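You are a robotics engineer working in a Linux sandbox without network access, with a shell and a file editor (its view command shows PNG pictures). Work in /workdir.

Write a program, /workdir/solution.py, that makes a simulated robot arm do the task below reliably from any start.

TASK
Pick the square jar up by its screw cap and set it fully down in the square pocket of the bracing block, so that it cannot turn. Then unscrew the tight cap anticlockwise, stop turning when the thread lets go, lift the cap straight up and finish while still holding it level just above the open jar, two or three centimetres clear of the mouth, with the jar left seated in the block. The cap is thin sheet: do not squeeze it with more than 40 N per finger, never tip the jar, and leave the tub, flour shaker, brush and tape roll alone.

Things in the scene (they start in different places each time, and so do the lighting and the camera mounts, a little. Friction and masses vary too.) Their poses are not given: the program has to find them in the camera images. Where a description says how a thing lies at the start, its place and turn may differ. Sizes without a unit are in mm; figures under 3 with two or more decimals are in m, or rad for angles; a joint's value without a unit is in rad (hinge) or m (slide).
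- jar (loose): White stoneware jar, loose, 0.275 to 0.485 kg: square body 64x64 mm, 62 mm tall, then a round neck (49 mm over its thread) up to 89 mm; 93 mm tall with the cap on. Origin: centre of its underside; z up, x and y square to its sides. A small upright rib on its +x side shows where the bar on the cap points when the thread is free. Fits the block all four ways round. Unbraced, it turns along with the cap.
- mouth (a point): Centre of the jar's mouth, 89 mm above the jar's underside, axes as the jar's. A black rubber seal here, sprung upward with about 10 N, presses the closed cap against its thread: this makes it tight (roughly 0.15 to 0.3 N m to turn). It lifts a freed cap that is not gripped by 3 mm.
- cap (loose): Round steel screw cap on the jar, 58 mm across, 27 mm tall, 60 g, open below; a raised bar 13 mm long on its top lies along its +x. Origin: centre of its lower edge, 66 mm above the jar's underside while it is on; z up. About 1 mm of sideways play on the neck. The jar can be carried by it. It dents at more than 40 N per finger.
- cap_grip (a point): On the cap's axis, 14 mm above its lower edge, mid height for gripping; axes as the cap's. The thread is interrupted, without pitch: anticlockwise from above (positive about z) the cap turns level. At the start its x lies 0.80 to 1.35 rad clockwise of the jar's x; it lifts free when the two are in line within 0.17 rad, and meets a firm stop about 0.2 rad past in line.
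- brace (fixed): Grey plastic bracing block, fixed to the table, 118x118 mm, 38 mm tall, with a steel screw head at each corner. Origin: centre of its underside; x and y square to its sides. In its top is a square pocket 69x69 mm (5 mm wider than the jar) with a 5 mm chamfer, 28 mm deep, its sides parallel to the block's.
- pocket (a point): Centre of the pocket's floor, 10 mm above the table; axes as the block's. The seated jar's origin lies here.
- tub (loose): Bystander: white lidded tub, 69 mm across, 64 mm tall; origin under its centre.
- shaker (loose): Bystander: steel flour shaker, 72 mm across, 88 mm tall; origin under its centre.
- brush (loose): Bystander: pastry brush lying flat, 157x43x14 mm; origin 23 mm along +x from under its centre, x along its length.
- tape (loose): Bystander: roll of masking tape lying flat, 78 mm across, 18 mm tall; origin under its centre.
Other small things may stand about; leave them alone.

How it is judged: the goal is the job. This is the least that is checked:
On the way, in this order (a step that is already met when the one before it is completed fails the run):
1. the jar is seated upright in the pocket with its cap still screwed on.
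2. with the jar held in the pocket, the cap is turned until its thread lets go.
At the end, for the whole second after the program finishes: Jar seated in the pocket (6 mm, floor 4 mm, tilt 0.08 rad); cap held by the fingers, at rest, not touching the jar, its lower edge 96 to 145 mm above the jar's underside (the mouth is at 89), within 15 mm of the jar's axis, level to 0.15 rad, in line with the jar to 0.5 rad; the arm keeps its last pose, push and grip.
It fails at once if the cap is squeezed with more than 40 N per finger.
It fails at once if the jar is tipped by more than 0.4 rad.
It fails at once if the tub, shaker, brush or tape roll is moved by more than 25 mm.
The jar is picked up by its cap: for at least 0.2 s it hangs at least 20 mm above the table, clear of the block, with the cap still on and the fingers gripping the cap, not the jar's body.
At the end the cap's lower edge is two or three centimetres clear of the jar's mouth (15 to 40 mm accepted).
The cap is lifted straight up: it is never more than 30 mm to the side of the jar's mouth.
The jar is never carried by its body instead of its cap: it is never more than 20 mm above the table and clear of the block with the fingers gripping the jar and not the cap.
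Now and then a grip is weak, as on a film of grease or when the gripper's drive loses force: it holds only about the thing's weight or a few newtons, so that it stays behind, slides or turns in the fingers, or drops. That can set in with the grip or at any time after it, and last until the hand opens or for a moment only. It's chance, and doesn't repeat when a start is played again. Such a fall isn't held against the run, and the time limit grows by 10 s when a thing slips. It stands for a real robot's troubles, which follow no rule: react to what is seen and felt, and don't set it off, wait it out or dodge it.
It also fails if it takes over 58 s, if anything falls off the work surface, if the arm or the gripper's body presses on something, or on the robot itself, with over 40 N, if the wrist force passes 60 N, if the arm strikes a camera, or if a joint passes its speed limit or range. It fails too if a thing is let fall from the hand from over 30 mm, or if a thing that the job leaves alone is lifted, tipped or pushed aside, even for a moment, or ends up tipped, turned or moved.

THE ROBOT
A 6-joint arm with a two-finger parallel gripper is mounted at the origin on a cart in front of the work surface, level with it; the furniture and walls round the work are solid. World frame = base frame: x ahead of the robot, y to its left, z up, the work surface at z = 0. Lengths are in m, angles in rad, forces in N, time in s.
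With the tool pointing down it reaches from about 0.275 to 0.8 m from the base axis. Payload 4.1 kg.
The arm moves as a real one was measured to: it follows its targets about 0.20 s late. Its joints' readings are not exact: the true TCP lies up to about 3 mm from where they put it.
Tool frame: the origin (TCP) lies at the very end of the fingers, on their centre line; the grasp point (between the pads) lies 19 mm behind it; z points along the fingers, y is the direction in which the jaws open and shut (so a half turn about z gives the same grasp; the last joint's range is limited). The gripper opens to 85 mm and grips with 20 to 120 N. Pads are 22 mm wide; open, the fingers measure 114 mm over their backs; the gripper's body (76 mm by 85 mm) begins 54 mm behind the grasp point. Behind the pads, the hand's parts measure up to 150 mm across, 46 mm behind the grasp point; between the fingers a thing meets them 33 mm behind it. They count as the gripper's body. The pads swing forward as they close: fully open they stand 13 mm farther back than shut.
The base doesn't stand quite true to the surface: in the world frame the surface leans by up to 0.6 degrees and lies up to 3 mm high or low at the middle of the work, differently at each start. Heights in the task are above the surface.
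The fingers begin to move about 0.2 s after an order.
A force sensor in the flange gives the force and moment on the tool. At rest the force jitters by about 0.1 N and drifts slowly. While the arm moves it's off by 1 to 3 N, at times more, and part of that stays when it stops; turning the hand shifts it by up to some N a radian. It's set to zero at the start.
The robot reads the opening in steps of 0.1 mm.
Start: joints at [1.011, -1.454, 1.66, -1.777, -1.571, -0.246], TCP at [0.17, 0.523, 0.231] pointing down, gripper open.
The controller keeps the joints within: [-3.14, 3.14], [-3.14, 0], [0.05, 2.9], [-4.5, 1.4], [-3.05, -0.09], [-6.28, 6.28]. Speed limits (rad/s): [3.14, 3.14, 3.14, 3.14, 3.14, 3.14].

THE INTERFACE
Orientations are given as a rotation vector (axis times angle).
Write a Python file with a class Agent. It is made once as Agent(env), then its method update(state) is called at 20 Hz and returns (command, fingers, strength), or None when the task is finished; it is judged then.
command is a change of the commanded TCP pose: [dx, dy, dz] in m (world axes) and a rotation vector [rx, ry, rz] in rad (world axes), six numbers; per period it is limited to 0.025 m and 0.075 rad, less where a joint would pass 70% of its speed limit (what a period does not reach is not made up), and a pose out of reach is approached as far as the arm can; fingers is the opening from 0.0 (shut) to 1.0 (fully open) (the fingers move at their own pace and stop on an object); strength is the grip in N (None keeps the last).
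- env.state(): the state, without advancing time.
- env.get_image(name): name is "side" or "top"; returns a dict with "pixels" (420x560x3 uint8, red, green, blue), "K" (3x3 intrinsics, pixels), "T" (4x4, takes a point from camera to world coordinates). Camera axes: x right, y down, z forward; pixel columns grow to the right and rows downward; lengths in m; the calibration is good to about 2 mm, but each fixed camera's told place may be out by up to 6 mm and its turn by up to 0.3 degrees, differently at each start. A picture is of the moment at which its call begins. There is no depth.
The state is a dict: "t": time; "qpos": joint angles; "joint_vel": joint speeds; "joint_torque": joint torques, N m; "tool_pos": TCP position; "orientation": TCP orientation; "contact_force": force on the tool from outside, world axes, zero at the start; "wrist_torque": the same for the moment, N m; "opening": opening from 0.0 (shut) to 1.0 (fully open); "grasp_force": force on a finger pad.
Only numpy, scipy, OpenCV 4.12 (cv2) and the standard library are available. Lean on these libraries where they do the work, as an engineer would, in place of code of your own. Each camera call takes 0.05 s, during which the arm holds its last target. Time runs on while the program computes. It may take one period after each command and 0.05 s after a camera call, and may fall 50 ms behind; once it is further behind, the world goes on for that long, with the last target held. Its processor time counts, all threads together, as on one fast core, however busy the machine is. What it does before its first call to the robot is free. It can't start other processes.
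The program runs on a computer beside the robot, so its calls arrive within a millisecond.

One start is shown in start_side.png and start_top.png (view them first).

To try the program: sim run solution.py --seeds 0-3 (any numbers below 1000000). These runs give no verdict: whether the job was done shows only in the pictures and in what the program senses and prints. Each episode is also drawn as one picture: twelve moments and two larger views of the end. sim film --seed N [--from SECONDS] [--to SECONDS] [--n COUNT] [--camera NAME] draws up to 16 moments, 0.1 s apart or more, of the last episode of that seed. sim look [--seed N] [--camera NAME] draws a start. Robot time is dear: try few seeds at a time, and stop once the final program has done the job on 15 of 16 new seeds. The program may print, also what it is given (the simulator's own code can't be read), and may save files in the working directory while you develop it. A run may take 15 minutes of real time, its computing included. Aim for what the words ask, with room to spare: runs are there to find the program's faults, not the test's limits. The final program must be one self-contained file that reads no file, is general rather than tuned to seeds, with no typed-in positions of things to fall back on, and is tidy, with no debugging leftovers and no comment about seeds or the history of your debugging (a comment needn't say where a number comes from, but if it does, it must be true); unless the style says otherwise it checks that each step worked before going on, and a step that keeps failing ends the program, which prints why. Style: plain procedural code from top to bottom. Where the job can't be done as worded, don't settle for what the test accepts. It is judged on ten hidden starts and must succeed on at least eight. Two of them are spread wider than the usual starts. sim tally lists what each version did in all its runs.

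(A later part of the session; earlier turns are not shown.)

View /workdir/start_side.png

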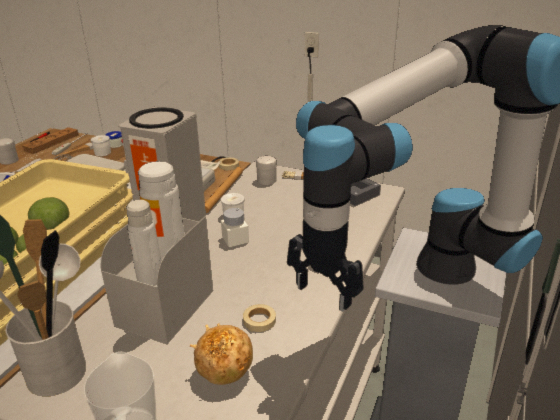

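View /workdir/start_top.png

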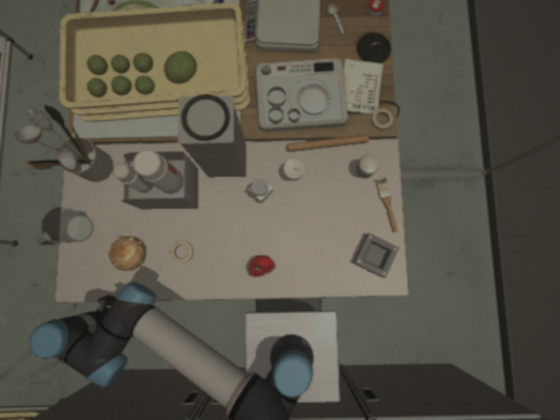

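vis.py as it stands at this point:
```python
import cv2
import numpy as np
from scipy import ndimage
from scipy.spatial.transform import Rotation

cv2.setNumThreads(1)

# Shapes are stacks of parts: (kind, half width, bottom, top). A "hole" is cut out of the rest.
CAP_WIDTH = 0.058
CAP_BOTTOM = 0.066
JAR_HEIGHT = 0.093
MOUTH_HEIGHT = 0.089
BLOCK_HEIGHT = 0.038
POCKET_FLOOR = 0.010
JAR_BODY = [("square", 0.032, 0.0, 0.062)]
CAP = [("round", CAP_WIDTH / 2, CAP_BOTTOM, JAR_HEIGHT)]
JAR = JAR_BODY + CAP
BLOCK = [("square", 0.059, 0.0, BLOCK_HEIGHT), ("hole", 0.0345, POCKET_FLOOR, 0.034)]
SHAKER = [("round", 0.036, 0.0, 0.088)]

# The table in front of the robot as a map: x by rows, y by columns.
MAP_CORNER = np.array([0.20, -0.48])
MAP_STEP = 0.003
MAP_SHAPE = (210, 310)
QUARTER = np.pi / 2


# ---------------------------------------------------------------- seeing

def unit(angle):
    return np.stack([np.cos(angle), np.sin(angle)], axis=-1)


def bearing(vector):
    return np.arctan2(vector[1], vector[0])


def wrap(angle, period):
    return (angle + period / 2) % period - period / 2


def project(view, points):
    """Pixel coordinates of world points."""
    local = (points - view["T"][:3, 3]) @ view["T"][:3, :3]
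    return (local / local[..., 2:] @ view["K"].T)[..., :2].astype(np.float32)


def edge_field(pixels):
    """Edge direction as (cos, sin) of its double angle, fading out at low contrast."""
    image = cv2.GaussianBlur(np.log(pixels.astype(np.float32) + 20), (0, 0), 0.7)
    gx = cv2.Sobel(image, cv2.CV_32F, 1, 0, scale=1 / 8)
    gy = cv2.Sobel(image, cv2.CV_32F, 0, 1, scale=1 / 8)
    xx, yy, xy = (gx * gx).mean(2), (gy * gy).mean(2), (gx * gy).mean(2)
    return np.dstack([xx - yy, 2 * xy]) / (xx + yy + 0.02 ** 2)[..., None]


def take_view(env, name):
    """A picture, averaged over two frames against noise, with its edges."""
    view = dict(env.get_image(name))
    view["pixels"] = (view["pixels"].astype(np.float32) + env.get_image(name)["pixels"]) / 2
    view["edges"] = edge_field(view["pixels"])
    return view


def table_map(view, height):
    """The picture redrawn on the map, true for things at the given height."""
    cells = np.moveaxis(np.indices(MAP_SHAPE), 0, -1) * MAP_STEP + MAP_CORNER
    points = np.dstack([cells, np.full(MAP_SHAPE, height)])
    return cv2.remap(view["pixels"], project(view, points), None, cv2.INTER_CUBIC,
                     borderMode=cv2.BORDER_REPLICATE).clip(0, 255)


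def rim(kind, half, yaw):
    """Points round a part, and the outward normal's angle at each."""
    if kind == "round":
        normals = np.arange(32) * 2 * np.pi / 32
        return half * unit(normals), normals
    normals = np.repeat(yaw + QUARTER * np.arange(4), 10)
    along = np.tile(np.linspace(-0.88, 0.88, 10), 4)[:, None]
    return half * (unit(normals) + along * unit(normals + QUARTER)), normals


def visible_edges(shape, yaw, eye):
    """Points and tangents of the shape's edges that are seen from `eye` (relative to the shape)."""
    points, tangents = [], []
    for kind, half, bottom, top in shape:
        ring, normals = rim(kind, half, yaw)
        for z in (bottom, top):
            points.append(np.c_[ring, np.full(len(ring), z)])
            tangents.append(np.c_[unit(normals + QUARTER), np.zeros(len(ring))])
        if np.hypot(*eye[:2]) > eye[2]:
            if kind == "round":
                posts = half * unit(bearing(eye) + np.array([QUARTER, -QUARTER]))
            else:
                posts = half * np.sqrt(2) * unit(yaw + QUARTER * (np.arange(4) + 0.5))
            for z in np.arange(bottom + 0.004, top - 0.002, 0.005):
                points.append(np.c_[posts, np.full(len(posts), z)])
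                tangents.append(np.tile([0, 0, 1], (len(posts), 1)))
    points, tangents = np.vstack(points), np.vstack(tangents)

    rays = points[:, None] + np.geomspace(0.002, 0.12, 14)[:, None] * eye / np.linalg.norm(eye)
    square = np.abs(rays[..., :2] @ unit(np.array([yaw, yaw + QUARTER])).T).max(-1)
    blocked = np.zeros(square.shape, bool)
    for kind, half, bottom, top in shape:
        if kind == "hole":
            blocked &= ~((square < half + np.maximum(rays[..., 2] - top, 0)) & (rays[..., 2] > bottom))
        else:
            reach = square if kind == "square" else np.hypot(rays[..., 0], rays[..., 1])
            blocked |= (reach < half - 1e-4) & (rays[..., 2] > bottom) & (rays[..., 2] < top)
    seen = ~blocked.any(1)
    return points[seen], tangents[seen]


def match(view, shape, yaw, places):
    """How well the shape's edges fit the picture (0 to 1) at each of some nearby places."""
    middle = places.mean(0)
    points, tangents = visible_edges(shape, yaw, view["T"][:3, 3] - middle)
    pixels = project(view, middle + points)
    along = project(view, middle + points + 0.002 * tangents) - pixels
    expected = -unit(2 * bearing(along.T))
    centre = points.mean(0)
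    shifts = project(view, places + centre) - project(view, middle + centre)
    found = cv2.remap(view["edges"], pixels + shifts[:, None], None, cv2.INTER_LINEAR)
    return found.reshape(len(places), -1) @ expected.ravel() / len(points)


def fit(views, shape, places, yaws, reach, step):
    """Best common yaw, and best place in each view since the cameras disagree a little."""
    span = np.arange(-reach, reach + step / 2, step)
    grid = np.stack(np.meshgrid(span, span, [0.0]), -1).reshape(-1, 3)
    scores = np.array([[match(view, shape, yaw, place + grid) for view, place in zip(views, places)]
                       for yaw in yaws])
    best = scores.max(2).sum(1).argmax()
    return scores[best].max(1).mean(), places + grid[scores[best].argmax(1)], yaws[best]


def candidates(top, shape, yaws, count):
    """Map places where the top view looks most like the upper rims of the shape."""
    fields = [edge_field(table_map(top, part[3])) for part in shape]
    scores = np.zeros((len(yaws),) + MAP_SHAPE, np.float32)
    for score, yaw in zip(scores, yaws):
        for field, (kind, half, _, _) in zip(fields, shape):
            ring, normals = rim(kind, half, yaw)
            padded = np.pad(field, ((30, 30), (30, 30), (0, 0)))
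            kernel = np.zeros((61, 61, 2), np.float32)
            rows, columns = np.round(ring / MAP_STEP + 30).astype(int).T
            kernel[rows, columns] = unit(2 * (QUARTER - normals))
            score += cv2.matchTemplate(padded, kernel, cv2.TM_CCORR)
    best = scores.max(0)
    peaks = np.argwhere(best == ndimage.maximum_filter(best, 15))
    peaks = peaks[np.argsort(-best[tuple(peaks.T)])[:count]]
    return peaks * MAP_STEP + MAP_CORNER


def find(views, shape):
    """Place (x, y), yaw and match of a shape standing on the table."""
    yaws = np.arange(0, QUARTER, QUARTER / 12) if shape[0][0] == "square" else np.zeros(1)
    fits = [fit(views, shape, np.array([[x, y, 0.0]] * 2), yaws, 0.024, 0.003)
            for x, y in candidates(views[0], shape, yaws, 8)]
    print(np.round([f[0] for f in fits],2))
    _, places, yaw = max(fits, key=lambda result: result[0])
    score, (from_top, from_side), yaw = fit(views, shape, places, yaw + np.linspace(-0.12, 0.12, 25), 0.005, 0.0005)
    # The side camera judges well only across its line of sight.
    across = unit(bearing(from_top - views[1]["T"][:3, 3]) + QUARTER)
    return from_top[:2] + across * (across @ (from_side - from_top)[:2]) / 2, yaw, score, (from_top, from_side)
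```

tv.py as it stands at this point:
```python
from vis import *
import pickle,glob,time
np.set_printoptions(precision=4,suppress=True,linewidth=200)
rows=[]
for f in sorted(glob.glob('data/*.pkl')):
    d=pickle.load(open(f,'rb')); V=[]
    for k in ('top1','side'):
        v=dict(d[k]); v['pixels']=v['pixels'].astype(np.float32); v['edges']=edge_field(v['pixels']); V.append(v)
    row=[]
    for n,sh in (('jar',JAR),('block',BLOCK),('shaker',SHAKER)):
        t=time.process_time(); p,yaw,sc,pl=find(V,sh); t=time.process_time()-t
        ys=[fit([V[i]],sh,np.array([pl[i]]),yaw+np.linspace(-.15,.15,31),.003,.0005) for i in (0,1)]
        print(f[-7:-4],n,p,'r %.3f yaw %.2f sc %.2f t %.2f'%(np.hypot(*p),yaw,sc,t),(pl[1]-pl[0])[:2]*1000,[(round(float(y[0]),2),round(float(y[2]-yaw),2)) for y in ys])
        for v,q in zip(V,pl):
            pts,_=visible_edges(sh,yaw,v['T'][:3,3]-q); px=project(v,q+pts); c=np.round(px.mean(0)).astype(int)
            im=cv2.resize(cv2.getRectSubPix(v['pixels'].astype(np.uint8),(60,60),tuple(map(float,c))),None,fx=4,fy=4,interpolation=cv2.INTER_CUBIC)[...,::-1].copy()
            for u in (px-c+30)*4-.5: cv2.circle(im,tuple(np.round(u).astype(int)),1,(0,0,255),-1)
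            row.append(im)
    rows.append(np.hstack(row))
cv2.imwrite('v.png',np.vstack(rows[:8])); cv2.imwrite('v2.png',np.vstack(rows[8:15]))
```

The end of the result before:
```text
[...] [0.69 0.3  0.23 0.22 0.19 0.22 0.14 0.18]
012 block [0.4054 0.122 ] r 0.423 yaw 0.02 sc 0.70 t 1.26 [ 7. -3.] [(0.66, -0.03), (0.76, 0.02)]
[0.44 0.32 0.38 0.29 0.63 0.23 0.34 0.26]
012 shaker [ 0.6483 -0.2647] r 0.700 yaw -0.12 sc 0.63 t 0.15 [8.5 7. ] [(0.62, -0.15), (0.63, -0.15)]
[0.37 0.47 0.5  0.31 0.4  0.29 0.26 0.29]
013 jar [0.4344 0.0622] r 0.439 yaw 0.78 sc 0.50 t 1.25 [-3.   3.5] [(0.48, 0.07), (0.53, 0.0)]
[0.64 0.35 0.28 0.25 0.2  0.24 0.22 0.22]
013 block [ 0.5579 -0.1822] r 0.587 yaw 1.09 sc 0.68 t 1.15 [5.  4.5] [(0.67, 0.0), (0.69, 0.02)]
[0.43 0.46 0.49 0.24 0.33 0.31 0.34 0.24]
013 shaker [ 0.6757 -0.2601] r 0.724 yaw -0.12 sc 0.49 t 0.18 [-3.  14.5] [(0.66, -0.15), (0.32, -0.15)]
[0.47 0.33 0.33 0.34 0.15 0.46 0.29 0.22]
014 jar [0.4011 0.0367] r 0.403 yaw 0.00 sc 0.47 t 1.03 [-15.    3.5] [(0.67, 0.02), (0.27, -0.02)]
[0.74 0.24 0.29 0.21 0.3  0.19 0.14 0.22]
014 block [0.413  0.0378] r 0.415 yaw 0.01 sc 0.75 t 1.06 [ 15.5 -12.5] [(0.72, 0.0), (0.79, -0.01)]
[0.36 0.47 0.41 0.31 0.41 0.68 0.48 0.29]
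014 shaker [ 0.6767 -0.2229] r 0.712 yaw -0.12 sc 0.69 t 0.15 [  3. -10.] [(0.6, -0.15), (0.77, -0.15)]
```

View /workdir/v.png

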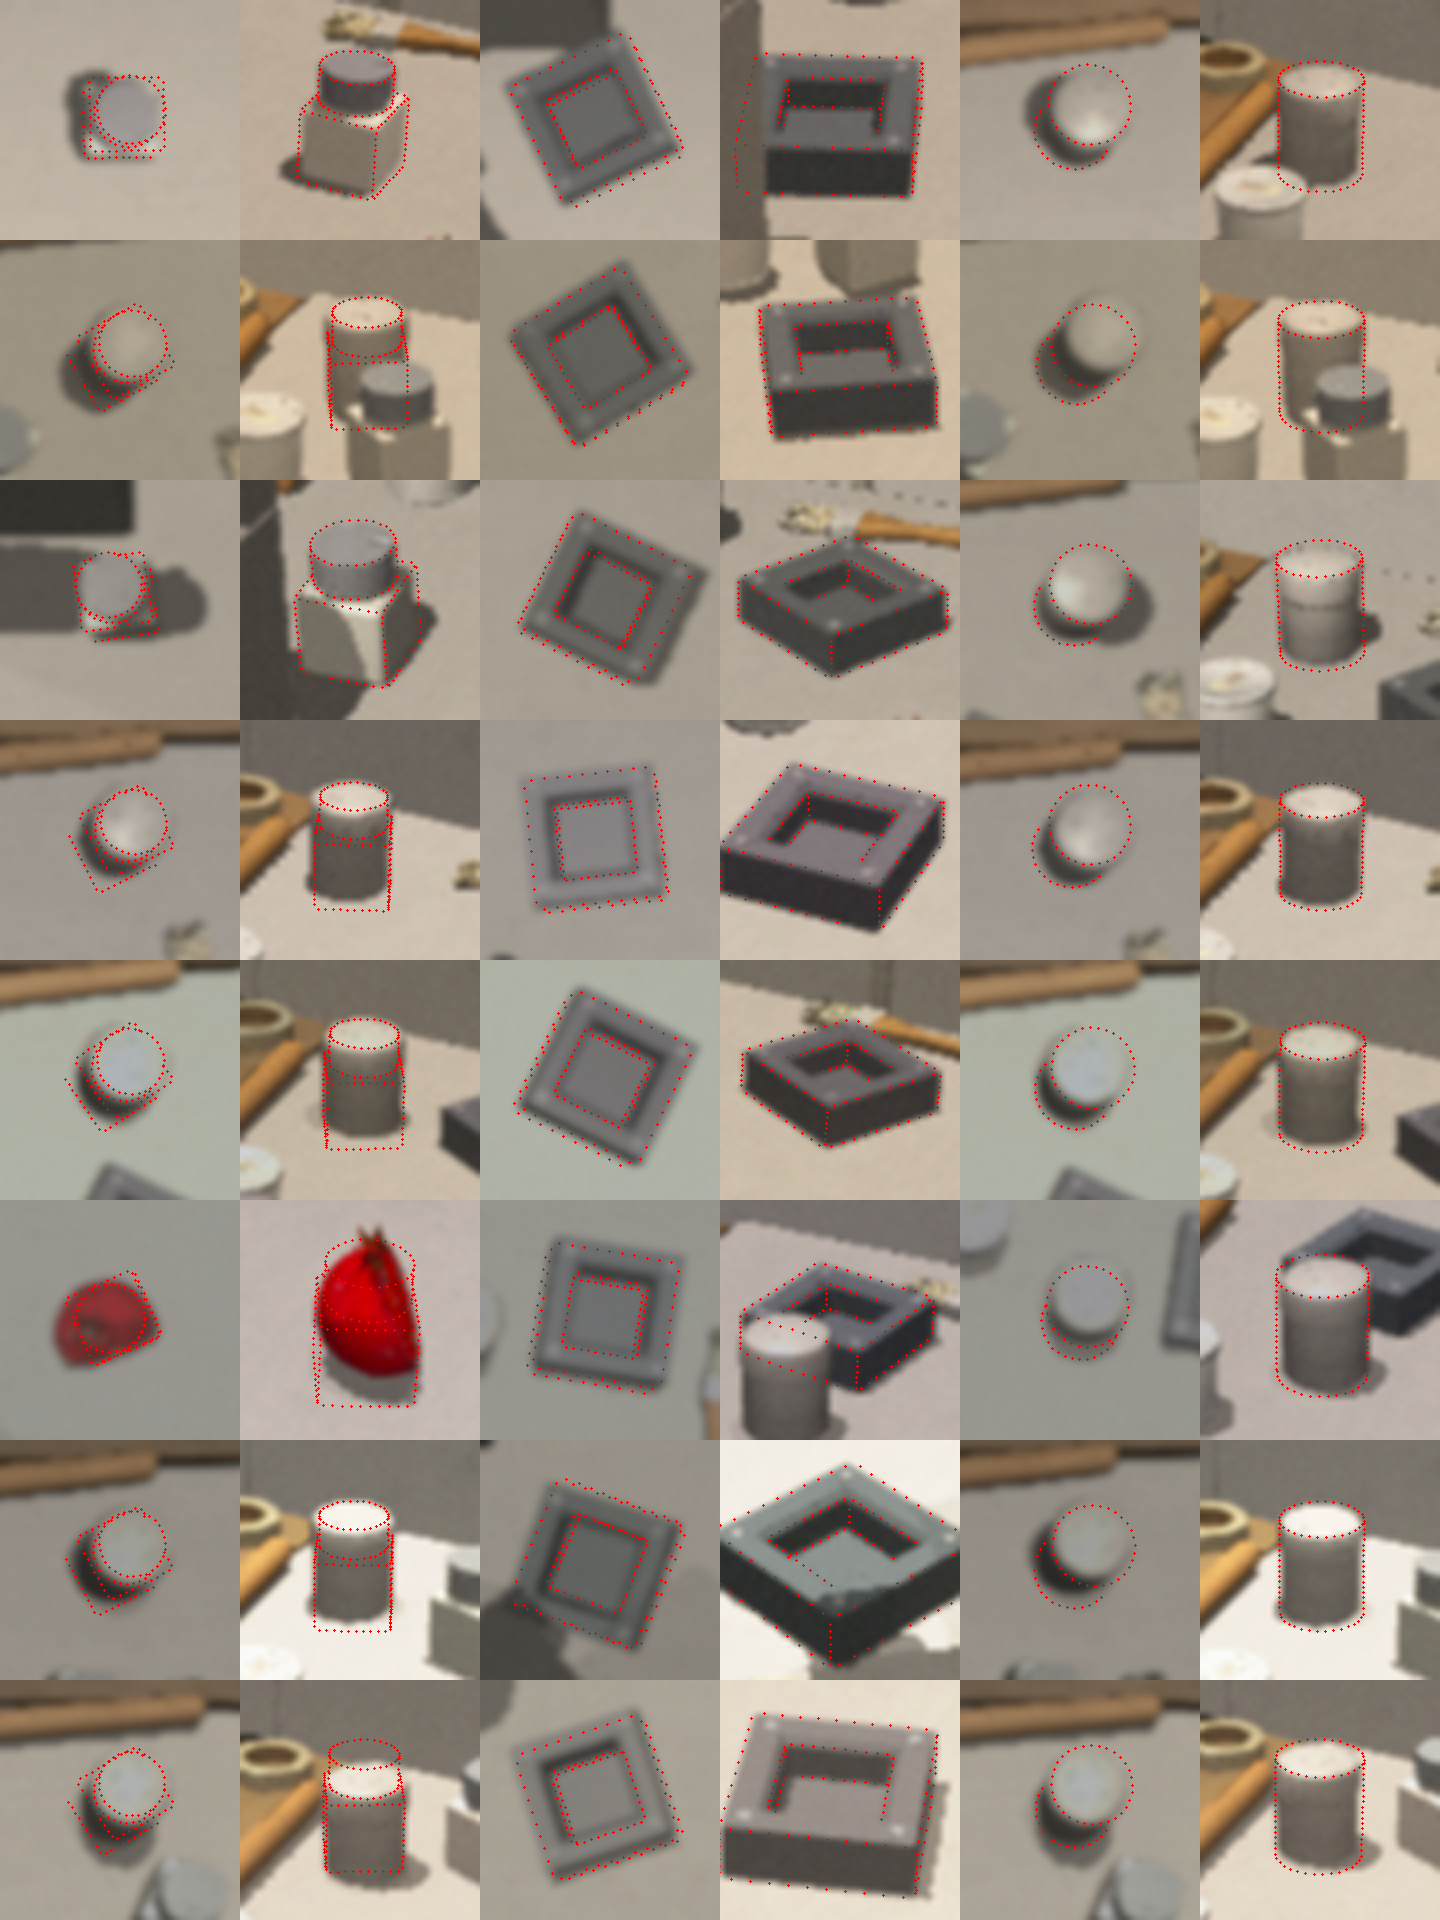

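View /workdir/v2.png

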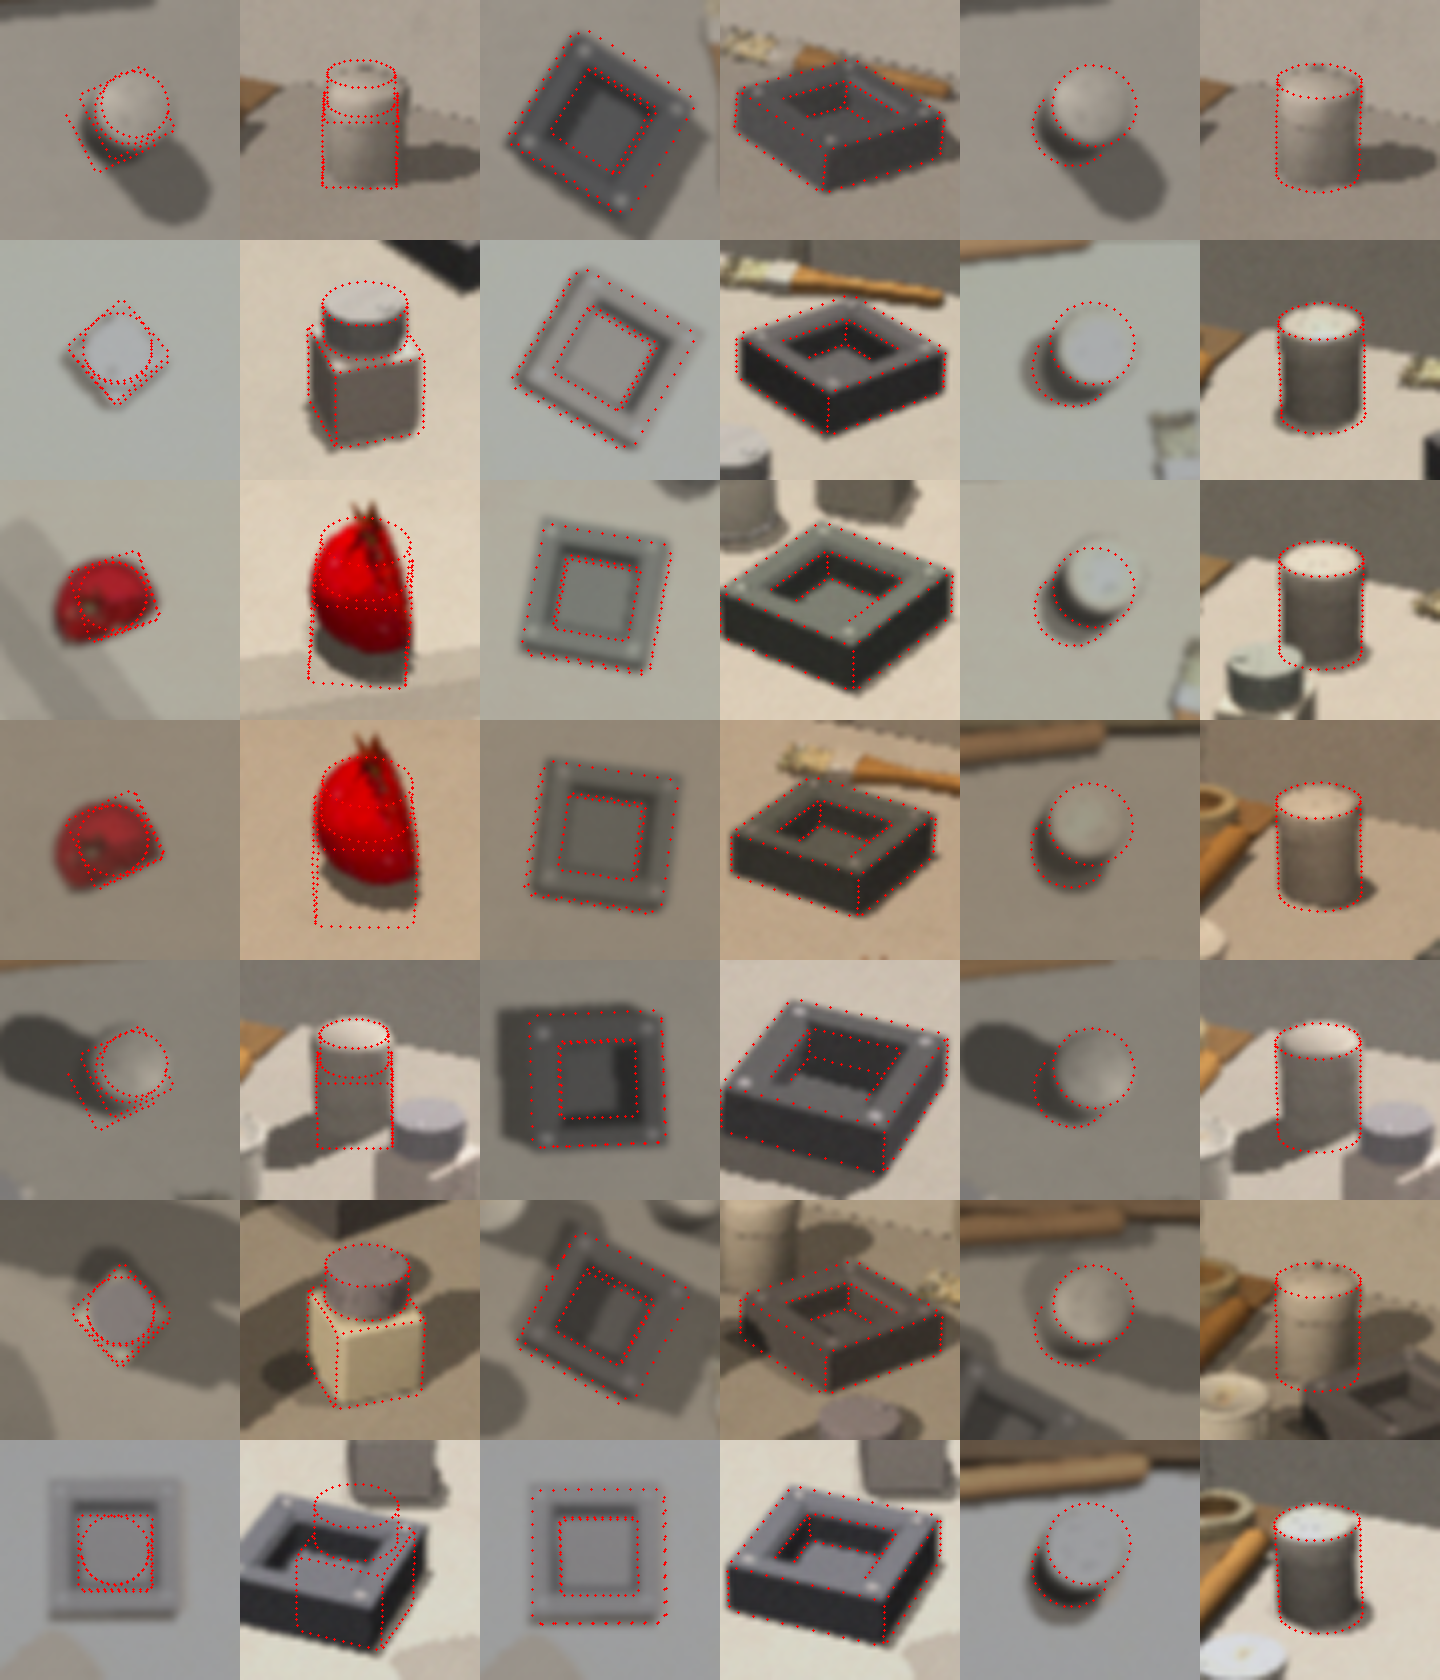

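```bash
cd /workdir; cat > vis.py <<'E'
import cv2
import numpy as np
from scipy import ndimage
from scipy.spatial.transform import Rotation

cv2.setNumThreads(1)

CAP_WIDTH = 0.058
CAP_BOTTOM = 0.066
JAR_HEIGHT = 0.093
MOUTH_HEIGHT = 0.089
BLOCK_HEIGHT = 0.038
POCKET_FLOOR = 0.010

# A shape is a list of bands in painting order: (sides, half width, height, next half width, next height).
ROUND = 24
JAR_BODY = [(4, 0.032, 0.0, 0.032, 0.062), (4, 0.032, 0.062, 0.0, 0.062)]
NECK = [(ROUND, 0.0245, 0.062, 0.0245, CAP_BOTTOM)]
CAP = [(ROUND, 0.029, CAP_BOTTOM, 0.029, JAR_HEIGHT), (ROUND, 0.029, JAR_HEIGHT, 0.0, JAR_HEIGHT)]
JAR = JAR_BODY + NECK + CAP
BLOCK = [(4, 0.0345, POCKET_FLOOR, 0.0, POCKET_FLOOR), (4, 0.0345, 0.033, 0.0345, POCKET_FLOOR),
         (4, 0.0395, BLOCK_HEIGHT, 0.0345, 0.033), (4, 0.059, BLOCK_HEIGHT, 0.0395, BLOCK_HEIGHT),
         (4, 0.059, 0.0, 0.059, BLOCK_HEIGHT)]
SHAKER = [(ROUND, 0.035, 0.0, 0.035, 0.085), (ROUND, 0.035, 0.085, 0.0, 0.085)]
TUB = [(ROUND, 0.031, 0.0, 0.0345, 0.064), (ROUND, 0.0345, 0.064, 0.0, 0.064)]

# The table in front of the robot as a map: x by rows, y by columns.
MAP_CORNER = np.array([0.22, -0.45])
MAP_STEP = 0.003
MAP_SHAPE = (180, 280)
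BLUR = {"top": 1.1, "side": 0.6}
QUARTER = np.pi / 2


# ---------------------------------------------------------------- seeing

def unit(angle):
    return np.stack([np.cos(angle), np.sin(angle)], axis=-1)


def bearing(vector):
    return np.arctan2(vector[1], vector[0])


def wrap(angle, period):
    return (angle + period / 2) % period - period / 2


def take_view(env, name):
    """A picture, averaged over two frames against noise."""
    view = dict(env.get_image(name), blur=BLUR[name])
    view["pixels"] = (view["pixels"].astype(np.float32) + env.get_image(name)["pixels"]) / 2
    return view


def project(view, points):
    """Pixel coordinates of world points."""
    local = (points - view["T"][:3, 3]) @ view["T"][:3, :3]
    return (local / local[..., 2:] @ view["K"].T)[..., :2].astype(np.float32)


def table_edges(view, height):
    """Gradients of the picture redrawn on the map, true for things at the given height."""
    cells = np.moveaxis(np.indices(MAP_SHAPE), 0, -1) * MAP_STEP + MAP_CORNER
    points = np.dstack([cells, np.full(MAP_SHAPE, height)])
    image = cv2.remap(np.log(view["pixels"] + 20), project(view, points), None, cv2.INTER_LINEAR,
                      borderMode=cv2.BORDER_REPLICATE)
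    return cv2.Sobel(image, cv2.CV_32F, 0, 1, scale=1 / 8), cv2.Sobel(image, cv2.CV_32F, 1, 0, scale=1 / 8)


def candidates(top, radius, height, count):
    """Map places round which the top view has edges at about the given radius."""
    gx, gy = table_edges(top, height)
    xx, yy, xy = (gx * gx).mean(2), (gy * gy).mean(2), (gx * gy).mean(2)
    direction = np.dstack([xx - yy, 2 * xy]) / (xx + yy + 0.012 ** 2)[..., None]
    x, y = (np.indices((61, 61)) - 30) * MAP_STEP
    ring = np.exp(-((np.hypot(x, y) - radius) / (0.2 * radius)) ** 2)[..., None] * unit(2 * np.arctan2(y, x))
    score = cv2.matchTemplate(np.pad(direction, ((30, 30), (30, 30), (0, 0))), ring.astype(np.float32), cv2.TM_CCORR)
    peaks = np.argwhere(score == ndimage.maximum_filter(score, 21))
    return peaks[np.argsort(-score[tuple(peaks.T)])[:count]] * MAP_STEP + MAP_CORNER


def faces(view, shape, place, yaw):
    """The shape's faces that look at the camera: (shade group, corners in pixels), in painting order."""
    result = []
    for band, (sides, half0, z0, half1, z1) in enumerate(shape):
        normals = 2 * np.pi * np.arange(sides) / sides + (yaw if sides == 4 else 0)
        left, right = (unit(normals + turn) / np.cos(np.pi / sides) for turn in (-np.pi / sides, np.pi / sides))
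        quads = place + np.stack([np.c_[half * corner, np.full(sides, z)] for corner, half, z in
                                  ((left, half0, z0), (right, half0, z0), (right, half1, z1), (left, half1, z1))], 1)
        outward = np.c_[unit(normals) * (z1 - z0), np.full(sides, half0 - half1)]
        pixels = project(view, quads)
        for side in np.flatnonzero((outward * (view["T"][:3, 3] - quads[:, 0])).sum(1) > 0):
            result.append((1 + 4 * band + (side * 4 // sides if z0 != z1 else 0), pixels[side]))
    return result


def paint(view, painted_faces, corner, size):
    """For each shade group, the share of every pixel of a window that it covers."""
    groups = np.zeros(size[::-1] * 4, np.uint8)
    for group, pixels in painted_faces:
        cv2.fillConvexPoly(groups, np.round(((pixels - corner) * 4 + 1.5) * 16).astype(np.int32), int(group), shift=4)
    return np.array([cv2.GaussianBlur(cv2.resize((groups == group).astype(np.float32), tuple(size),
                                                 interpolation=cv2.INTER_AREA), (0, 0), view["blur"])
                     for group in sorted({group for group, _ in painted_faces})])


def misfit(layers, patches):
    """Squared error left in each patch when every layer takes its best colour."""
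    sums = patches @ layers.T
    inverse = np.linalg.inv((layers @ layers.T).astype(float) + 1e-3 * np.eye(len(layers)))
    return (np.einsum("ij,ij->i", patches, patches) - (sums @ inverse * sums).sum(1)).reshape(-1, 3).sum(1)


def compare(view, shape, place, yaws, shifts):
    """For each yaw and shift, how much better the shape explains the picture than bare background does."""
    painted = [faces(view, shape, place, yaw) for yaw in yaws]
    outline = np.vstack([pixels for each in painted for _, pixels in each])
    corner = np.floor(outline.min(0)).astype(int) - 3
    size = np.ceil(outline.max(0)).astype(int) + 4 - corner
    window = np.zeros(size[::-1], np.uint8)
    cv2.fillConvexPoly(window, cv2.convexHull(np.round(outline - corner).astype(np.int32)), 1)
    rows, columns = np.nonzero(cv2.dilate(window, cv2.getStructuringElement(cv2.MORPH_ELLIPSE, (7, 7))))

    # The background, shadows included, may change colour all the way round the shape.
    around = np.arctan2(rows - rows.mean(), columns - columns.mean()) * 6 / np.pi
    sectors = np.maximum(1 - np.abs(wrap(around - np.arange(12)[:, None], 12)), 0).astype(np.float32)
    moved = project(view, place + shifts) - project(view, place)
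    patches = cv2.remap(view["pixels"], (np.c_[columns, rows] + corner).astype(np.float32) + moved[:, None], None,
                        cv2.INTER_CUBIC, borderMode=cv2.BORDER_REPLICATE)
    patches = np.ascontiguousarray(patches.transpose(0, 2, 1)).reshape(-1, len(rows))
    patches -= patches.mean(1, keepdims=True)
    noise = 3 * len(rows) * 2.0 ** 2
    bare = misfit(sectors, patches) + noise
    scores = []
    for each in painted:
        layers = paint(view, each, corner, size)[:, rows, columns]
        scores.append(np.log(bare / (misfit(np.vstack([layers, sectors * (1 - layers.sum(0))]), patches) + noise)))
    return np.array(scores)


def fit(views, shape, places, yaws, reaches, step):
    """Best common yaw, and best place in each view since the cameras disagree a little."""
    spans = [np.arange(-reach, reach + step / 2, step) for reach in reaches]
    grids = [np.stack(np.meshgrid(span, span, [0.0]), -1).reshape(-1, 3) for span in spans]
    scores = [compare(view, shape, place, yaws, grid) for view, place, grid in zip(views, places, grids)]
    total = np.mean([score.max(1) for score in scores], 0)
    best = total.argmax()
    return total[best], places + [grid[score[best].argmax()] for grid, score in zip(grids, scores)], yaws[best]


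def find(views, shape, radius, height, count):
    """Place (x, y), yaw and match of a shape standing on the table."""
    yaws = np.arange(0, QUARTER, QUARTER / 8) if shape[0][0] == 4 else np.zeros(1)
    fits = [fit(views, shape, np.array([[x, y, 0.0]] * 2), yaws, (0.012, 0.028), 0.004)
            for x, y in candidates(views[0], radius, height, count)]
    print(np.round([f[0] for f in fits],2))
    _, places, yaw = max(fits, key=lambda result: result[0])
    _, places, yaw = fit(views, shape, places, yaw + np.linspace(-0.16, 0.16, 9), (0.0045, 0.006), 0.0015)
    score, (from_top, from_side), yaw = fit(views, shape, places, yaw + np.linspace(-0.05, 0.05, 11), (0.0015, 0.002), 0.0005)
    # The side camera judges well only across its line of sight.
    across = unit(bearing(from_top - views[1]["T"][:3, 3]) + QUARTER)
    return from_top[:2] + across * (across @ (from_side - from_top)[:2]) / 2, yaw, score, (from_top, from_side)
E
cat > tv.py <<'E'
from vis import *
import pickle,glob,time
np.set_printoptions(precision=4,suppress=True,linewidth=200)
rows=[]
for f in sorted(glob.glob('data/*.pkl')):
    d=pickle.load(open(f,'rb')); V=[]
    for k in ('top1','side'):
        v=dict(d[k],blur=BLUR[k.strip('1')]); v['pixels']=v['pixels'].astype(np.float32); V.append(v)
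    row=[]
    for n,sh,a in (('jar',JAR,(.032,.07,10)),('block',BLOCK,(.063,.038,4)),('shaker',SHAKER,(.036,.07,8))):
        t=time.process_time(); p,yaw,sc,pl=find(V,sh,*a); t=time.process_time()-t
        ys=[fit([V[i]],sh,np.array([pl[i]]),yaw+np.linspace(-.15,.15,31),[.002],.0005) for i in (0,1)]
        print(f[-7:-4],n,p,'r %.3f yaw %.2f sc %.2f t %.2f'%(np.hypot(*p),yaw,sc,t),(pl[1]-pl[0])[:2]*1000,[(round(float(y[0]),2),round(float(y[2]-yaw),2)) for y in ys])
        for v,q in zip(V,pl):
            F=faces(v,sh,q,yaw); px=np.vstack([x for _,x in F]); c=np.round(px.mean(0)).astype(int)
            im=cv2.resize(cv2.getRectSubPix(v['pixels'].astype(np.uint8),(60,60),tuple(map(float,c))),None,fx=4,fy=4,interpolation=cv2.INTER_CUBIC)[...,::-1].copy()
            L=np.zeros((240,240),np.uint8)
            for g,x in F: cv2.fillConvexPoly(L,np.round((x-c+30)*4-.5).astype(np.int32),int(g))
            im[(L!=np.roll(L,1,0))|(L!=np.roll(L,1,1))]=(0,0,255)
            row.append(im)
    rows.append(np.hstack(row))
cv2.imwrite('v.png',np.vstack(rows[:8])); cv2.imwrite('v2.png',np.vstack(rows[8:15]))
E
OMP_NUM_THREADS=1 OPENBLAS_NUM_THREADS=1 python3 tv.py
```

View /workdir/v.png

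```text
[1.6  1.28 0.89 1.46 1.32 1.15 0.69 1.54 1.3  1.47]
000 jar [0.3223 0.0994] r 0.337 yaw 0.51 sc 1.62 t 1.77 [ 20.5 -13. ] [(2.02, 0.02), (1.28, -0.02)]
[2.54 0.78 0.76 0.64]
000 block [0.5721 0.1789] r 0.599 yaw 0.44 sc 2.83 t 0.89 [ 6. -3.] [(2.95, -0.01), (2.74, 0.0)]
[1.41 1.13 1.03 1.5  1.56 0.53 1.69 1.67]
000 shaker [0.2751 0.3426] r 0.439 yaw -0.21 sc 1.84 t 0.46 [-24.   33.5] [(1.76, -0.15), (1.94, -0.15)]
[0.39 1.51 1.22 0.94 1.46 2.14 0.92 1.   1.79 1.42]
001 jar [0.6598 0.1976] r 0.689 yaw -0.02 sc 2.22 t 1.54 [-10.  24.] [(2.86, 0.0), (1.64, 0.15)]
[2.92 1.19 0.73 1.14]
001 block [0.4884 0.0544] r 0.491 yaw 0.58 sc 2.86 t 0.95 [ 2.5 -6. ] [(3.31, 0.0), (2.87, -0.05)]
[0.27 1.6  0.88 1.55 0.85 1.29 1.35 0.96]
001 shaker [ 0.6533 -0.0674] r 0.657 yaw -0.21 sc 1.63 t 0.45 [-28.   25.5] [(2.27, -0.15), (0.99, -0.15)]
[1.26 0.68 1.52 1.2  0.97 1.34 1.06 1.23 1.14 1.55]
002 jar [0.6731 0.1917] r 0.700 yaw -0.04 sc 1.62 t 1.66 [ 4.  22.5] [(2.43, 0.01), (0.88, 0.15)]
[2.19 0.69 0.59 1.13]
002 block [ 0.4792 -0.174 ] r 0.510 yaw 1.06 sc 2.51 t 0.82 [ 0. 22.] [(2.15, 0.02), (2.79, -0.01)]
[1.32 0.49 1.2  1.18 0.74 1.42 1.06 0.65]
002 shaker [ 0.3125 -0.1555] r 0.349 yaw -0.21 sc 1.70 t 0.42 [ 37.5 -36. ] [(2.76, -0.15), (0.68, -0.15)]
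[0.87 1.61 1.61 0.78 1.03 1.72 0.85 1.57 2.13 1.22]
003 jar [0.6648 0.1858] r 0.690 yaw 0.02 sc 2.21 t 1.54 [15.  -4.5] [(2.83, -0.02), (1.85, 0.15)]
[2.34 1.02 1.09 1.03]
003 block [0.5152 0.1519] r 0.537 yaw 0.09 sc 3.78 t 0.97 [ 2.5 -1. ] [(3.22, 0.01), (4.54, 0.0)]
[1.53 0.71 0.68 1.18 1.96 1.15 0.62 1.48]
003 shaker [ 0.6826 -0.2635] r 0.732 yaw -0.21 sc 2.04 t 0.46 [ 2.  -3.5] [(1.95, -0.15), (2.15, -0.15)]
[0.58 1.59 1.03 1.71 0.91 2.22 0.71 0.99 1.5  0.71]
004 jar [0.5926 0.0975] r 0.601 yaw 0.41 sc 2.19 t 1.43 [2.5 7.5] [(2.45, -0.01), (2.01, 0.02)]
[2.43 1.3  0.66 1.04]
004 block [ 0.507  -0.2436] r 0.563 yaw 1.06 sc 3.43 t 0.78 [6.  5.5] [(4.15, 0.01), (2.73, 0.0)]
[1.42 0.39 0.76 1.99 1.31 1.33 0.93 0.98]
004 shaker [ 0.6679 -0.2345] r 0.708 yaw -0.21 sc 2.47 t 0.41 [ 2.  15.5] [(2.94, -0.15), (1.97, -0.15)]
[0.44 1.53 1.63 0.8  1.3  2.11 1.12 0.9  0.55 1.01]
005 jar [0.6667 0.1887] r 0.693 yaw 0.02 sc 2.14 t 1.43 [11.   0.5] [(2.73, -0.04), (1.74, 0.15)]
[1.85 0.96 0.73 1.03]
005 block [ 0.5825 -0.2282] r 0.626 yaw 1.42 sc 2.07 t 0.85 [ 1. -5.] [(3.65, 0.0), (0.84, -0.14)]
[1.48 0.29 1.92 0.77 1.   0.48 1.77 1.13]
005 shaker [ 0.5662 -0.0887] r 0.573 yaw -0.21 sc 1.96 t 0.47 [-2.5  3.5] [(2.27, -0.15), (1.63, -0.15)]
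[1.72 0.83 1.46 0.73 1.6  2.16 1.34 0.82 2.18 0.55]
006 jar [0.6674 0.1919] r 0.694 yaw 0.01 sc 2.24 t 1.61 [14.  -2.5] [(2.9, -0.02), (1.74, 0.15)]
[2.4  1.35 1.63 0.67]
006 block [0.418  0.2388] r 0.481 yaw 1.24 sc 2.77 t 0.89 [1.  0.5] [(2.36, -0.01), (3.36, 0.0)]
[0.6  1.25 2.04 1.19 0.72 0.64 0.62 1.35]
006 shaker [ 0.6843 -0.2594] r 0.732 yaw -0.21 sc 2.53 t 0.45 [-3.  7.] [(2.76, -0.15), (2.28, -0.15)]
[1.4  0.8  1.17 1.33 0.91 0.59 1.16 1.51 2.24 1.66]
007 jar [0.672  0.1924] r 0.699 yaw 0.01 sc 2.23 t 1.34 [-4.  22.5] [(2.88, 0.0), (1.75, 0.15)]
[2.52 0.6  0.61 1.32]
007 block [0.4157 0.2646] r 0.493 yaw 0.34 sc 3.11 t 0.85 [-8.5 17.5] [(3.36, -0.01), (2.96, 0.01)]
[0.89 1.71 1.3  1.53 0.76 1.96 1.95 0.33]
007 shaker [0.679  0.1838] r 0.703 yaw -0.21 sc 1.99 t 0.43 [-27.   24.5] [(2.48, -0.15), (1.5, -0.15)]
[1.5  1.02 1.1  1.1  1.42 1.29 1.04 1.37 0.88 1.07]
008 jar [ 0.5783 -0.0612] r 0.582 yaw 0.69 sc 1.68 t 1.57 [-34.5 -23. ] [(2.57, 0.01), (0.76, -0.06)]
[2.04 1.22 0.92 1.06]
008 block [ 0.3468 -0.2497] r 0.427 yaw 0.99 sc 2.33 t 0.76 [20.  4.] [(2.59, 0.01), (2.12, -0.01)]
[1.04 1.51 0.59 1.65 1.14 1.25 1.03 1.02]
008 shaker [0.3494 0.1596] r 0.384 yaw -0.21 sc 1.66 t 0.38 [ 17.  -19.5] [(3.21, -0.15), (0.08, -0.15)]
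[0.38 0.68 1.81 1.12 1.68 0.66 1.07 1.07 1.9  2.11]
009 jar [0.663  0.1922] r 0.690 yaw 0.04 sc 2.19 t 1.37 [-10.   24.5] [(2.84, -0.02), (1.7, 0.15)]
[2.65 1.32 0.57 0.59]
009 block [ 0.4384 -0.2208] r 0.491 yaw 1.03 sc 3.30 t 0.83 [-8.5 10.5] [(3.68, 0.0), (2.81, -0.03)]
[0.81 0.24 2.46 1.1  1.09 0.4  1.08 1.24]
009 shaker [ 0.647  -0.2825] r 0.706 yaw -0.21 sc 2.54 t 0.36 [-14.  19.] [(2.8, -0.15), (2.27, -0.15)]
[0.37 1.63 1.86 0.72 1.1  0.57 1.67 0.59 2.01 2.16]
010 jar [0.6649 0.1871] r 0.691 yaw 0.03 sc 2.24 t 1.29 [-0.5 26. ] [(2.82, -0.03), (1.76, 0.15)]
[3.12 1.39 1.84 1.03]
010 block [0.5239 0.0952] r 0.532 yaw 1.39 sc 3.41 t 0.81 [10.5 -4. ] [(3.82, 0.0), (2.94, 0.0)]
[1.45 0.27 0.79 1.63 1.79 0.3  0.9  0.48]
010 shaker [ 0.6334 -0.2822] r 0.693 yaw -0.21 sc 2.32 t 0.39 [ 9.  -4.5] [(2.78, -0.15), (1.86, -0.15)]
[0.41 1.36 1.07 1.43 0.93 1.39 1.12 2.12 1.81 0.88]
011 jar [0.6591 0.1919] r 0.687 yaw 0.01 sc 2.06 t 1.49 [ 16.5 -11.5] [(2.8, -0.02), (1.54, 0.15)]
[2.68 0.66 1.18 0.57]
011 block [ 0.449  -0.1721] r 0.481 yaw 1.41 sc 2.97 t 0.73 [  7.5 -13.5] [(3.44, -0.01), (2.62, 0.0)]
[1.27 1.49 0.27 0.94 1.82 0.91 0.7  1.1 ]
011 shaker [ 0.6724 -0.2633] r 0.722 yaw -0.21 sc 1.95 t 0.38 [ 4.5 -7. ] [(2.42, -0.15), (1.48, -0.15)]
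[0.53 1.38 1.19 1.09 1.33 1.34 1.28 1.   0.52 1.63]
012 jar [0.6841 0.1961] r 0.712 yaw 0.44 sc 1.75 t 1.32 [-27.  -26.5] [(2.28, -0.15), (1.44, 0.07)]
[2.31 0.98 0.45 0.99]
012 block [0.405  0.1205] r 0.423 yaw 0.03 sc 2.32 t 0.85 [7.5 2. ] [(1.93, -0.04), (2.88, 0.0)]
[0.5  1.1  1.52 0.97 1.45 0.96 1.22 0.47]
012 shaker [ 0.6367 -0.1908] r 0.665 yaw -0.21 sc 1.63 t 0.37 [-22. -40.] [(2.63, -0.15), (0.66, -0.15)]
[0.6  1.23 1.29 0.87 1.1  0.58 1.02 0.87 1.32 1.78]
013 jar [0.6032 0.2843] r 0.667 yaw -0.03 sc 1.78 t 1.18 [19.5 -7.5] [(2.25, -0.09), (1.57, 0.15)]
[1.8  0.64 0.46 1.1 ]
013 block [ 0.56   -0.1856] r 0.590 yaw 1.11 sc 1.86 t 0.69 [2.  6.5] [(2.22, -0.01), (1.61, 0.01)]
[0.47 1.19 1.03 1.14 0.72 0.65 2.05 0.53]
013 shaker [0.597  0.2788] r 0.659 yaw -0.21 sc 2.04 t 0.40 [18.  -8.5] [(2.19, -0.15), (1.88, -0.15)]
[0.79 1.45 0.49 1.39 1.78 2.12 0.66 0.84 2.1  2.2 ]
014 jar [0.6675 0.1965] r 0.696 yaw 0.00 sc 2.51 t 1.36 [-10.5   8.5] [(3.44, -0.01), (1.67, 0.15)]
[2.74 0.8  1.37 1.76]
014 block [0.4154 0.0405] r 0.417 yaw 0.02 sc 2.90 t 0.74 [ 12. -16.] [(2.97, -0.01), (2.88, -0.01)]
[0.72 2.21 0.35 0.78 0.77 1.2  1.84 2.08]
014 shaker [ 0.6748 -0.2191] r 0.709 yaw -0.21 sc 2.35 t 0.39 [  9.5 -14.5] [(2.64, -0.15), (2.06, -0.15)]
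```

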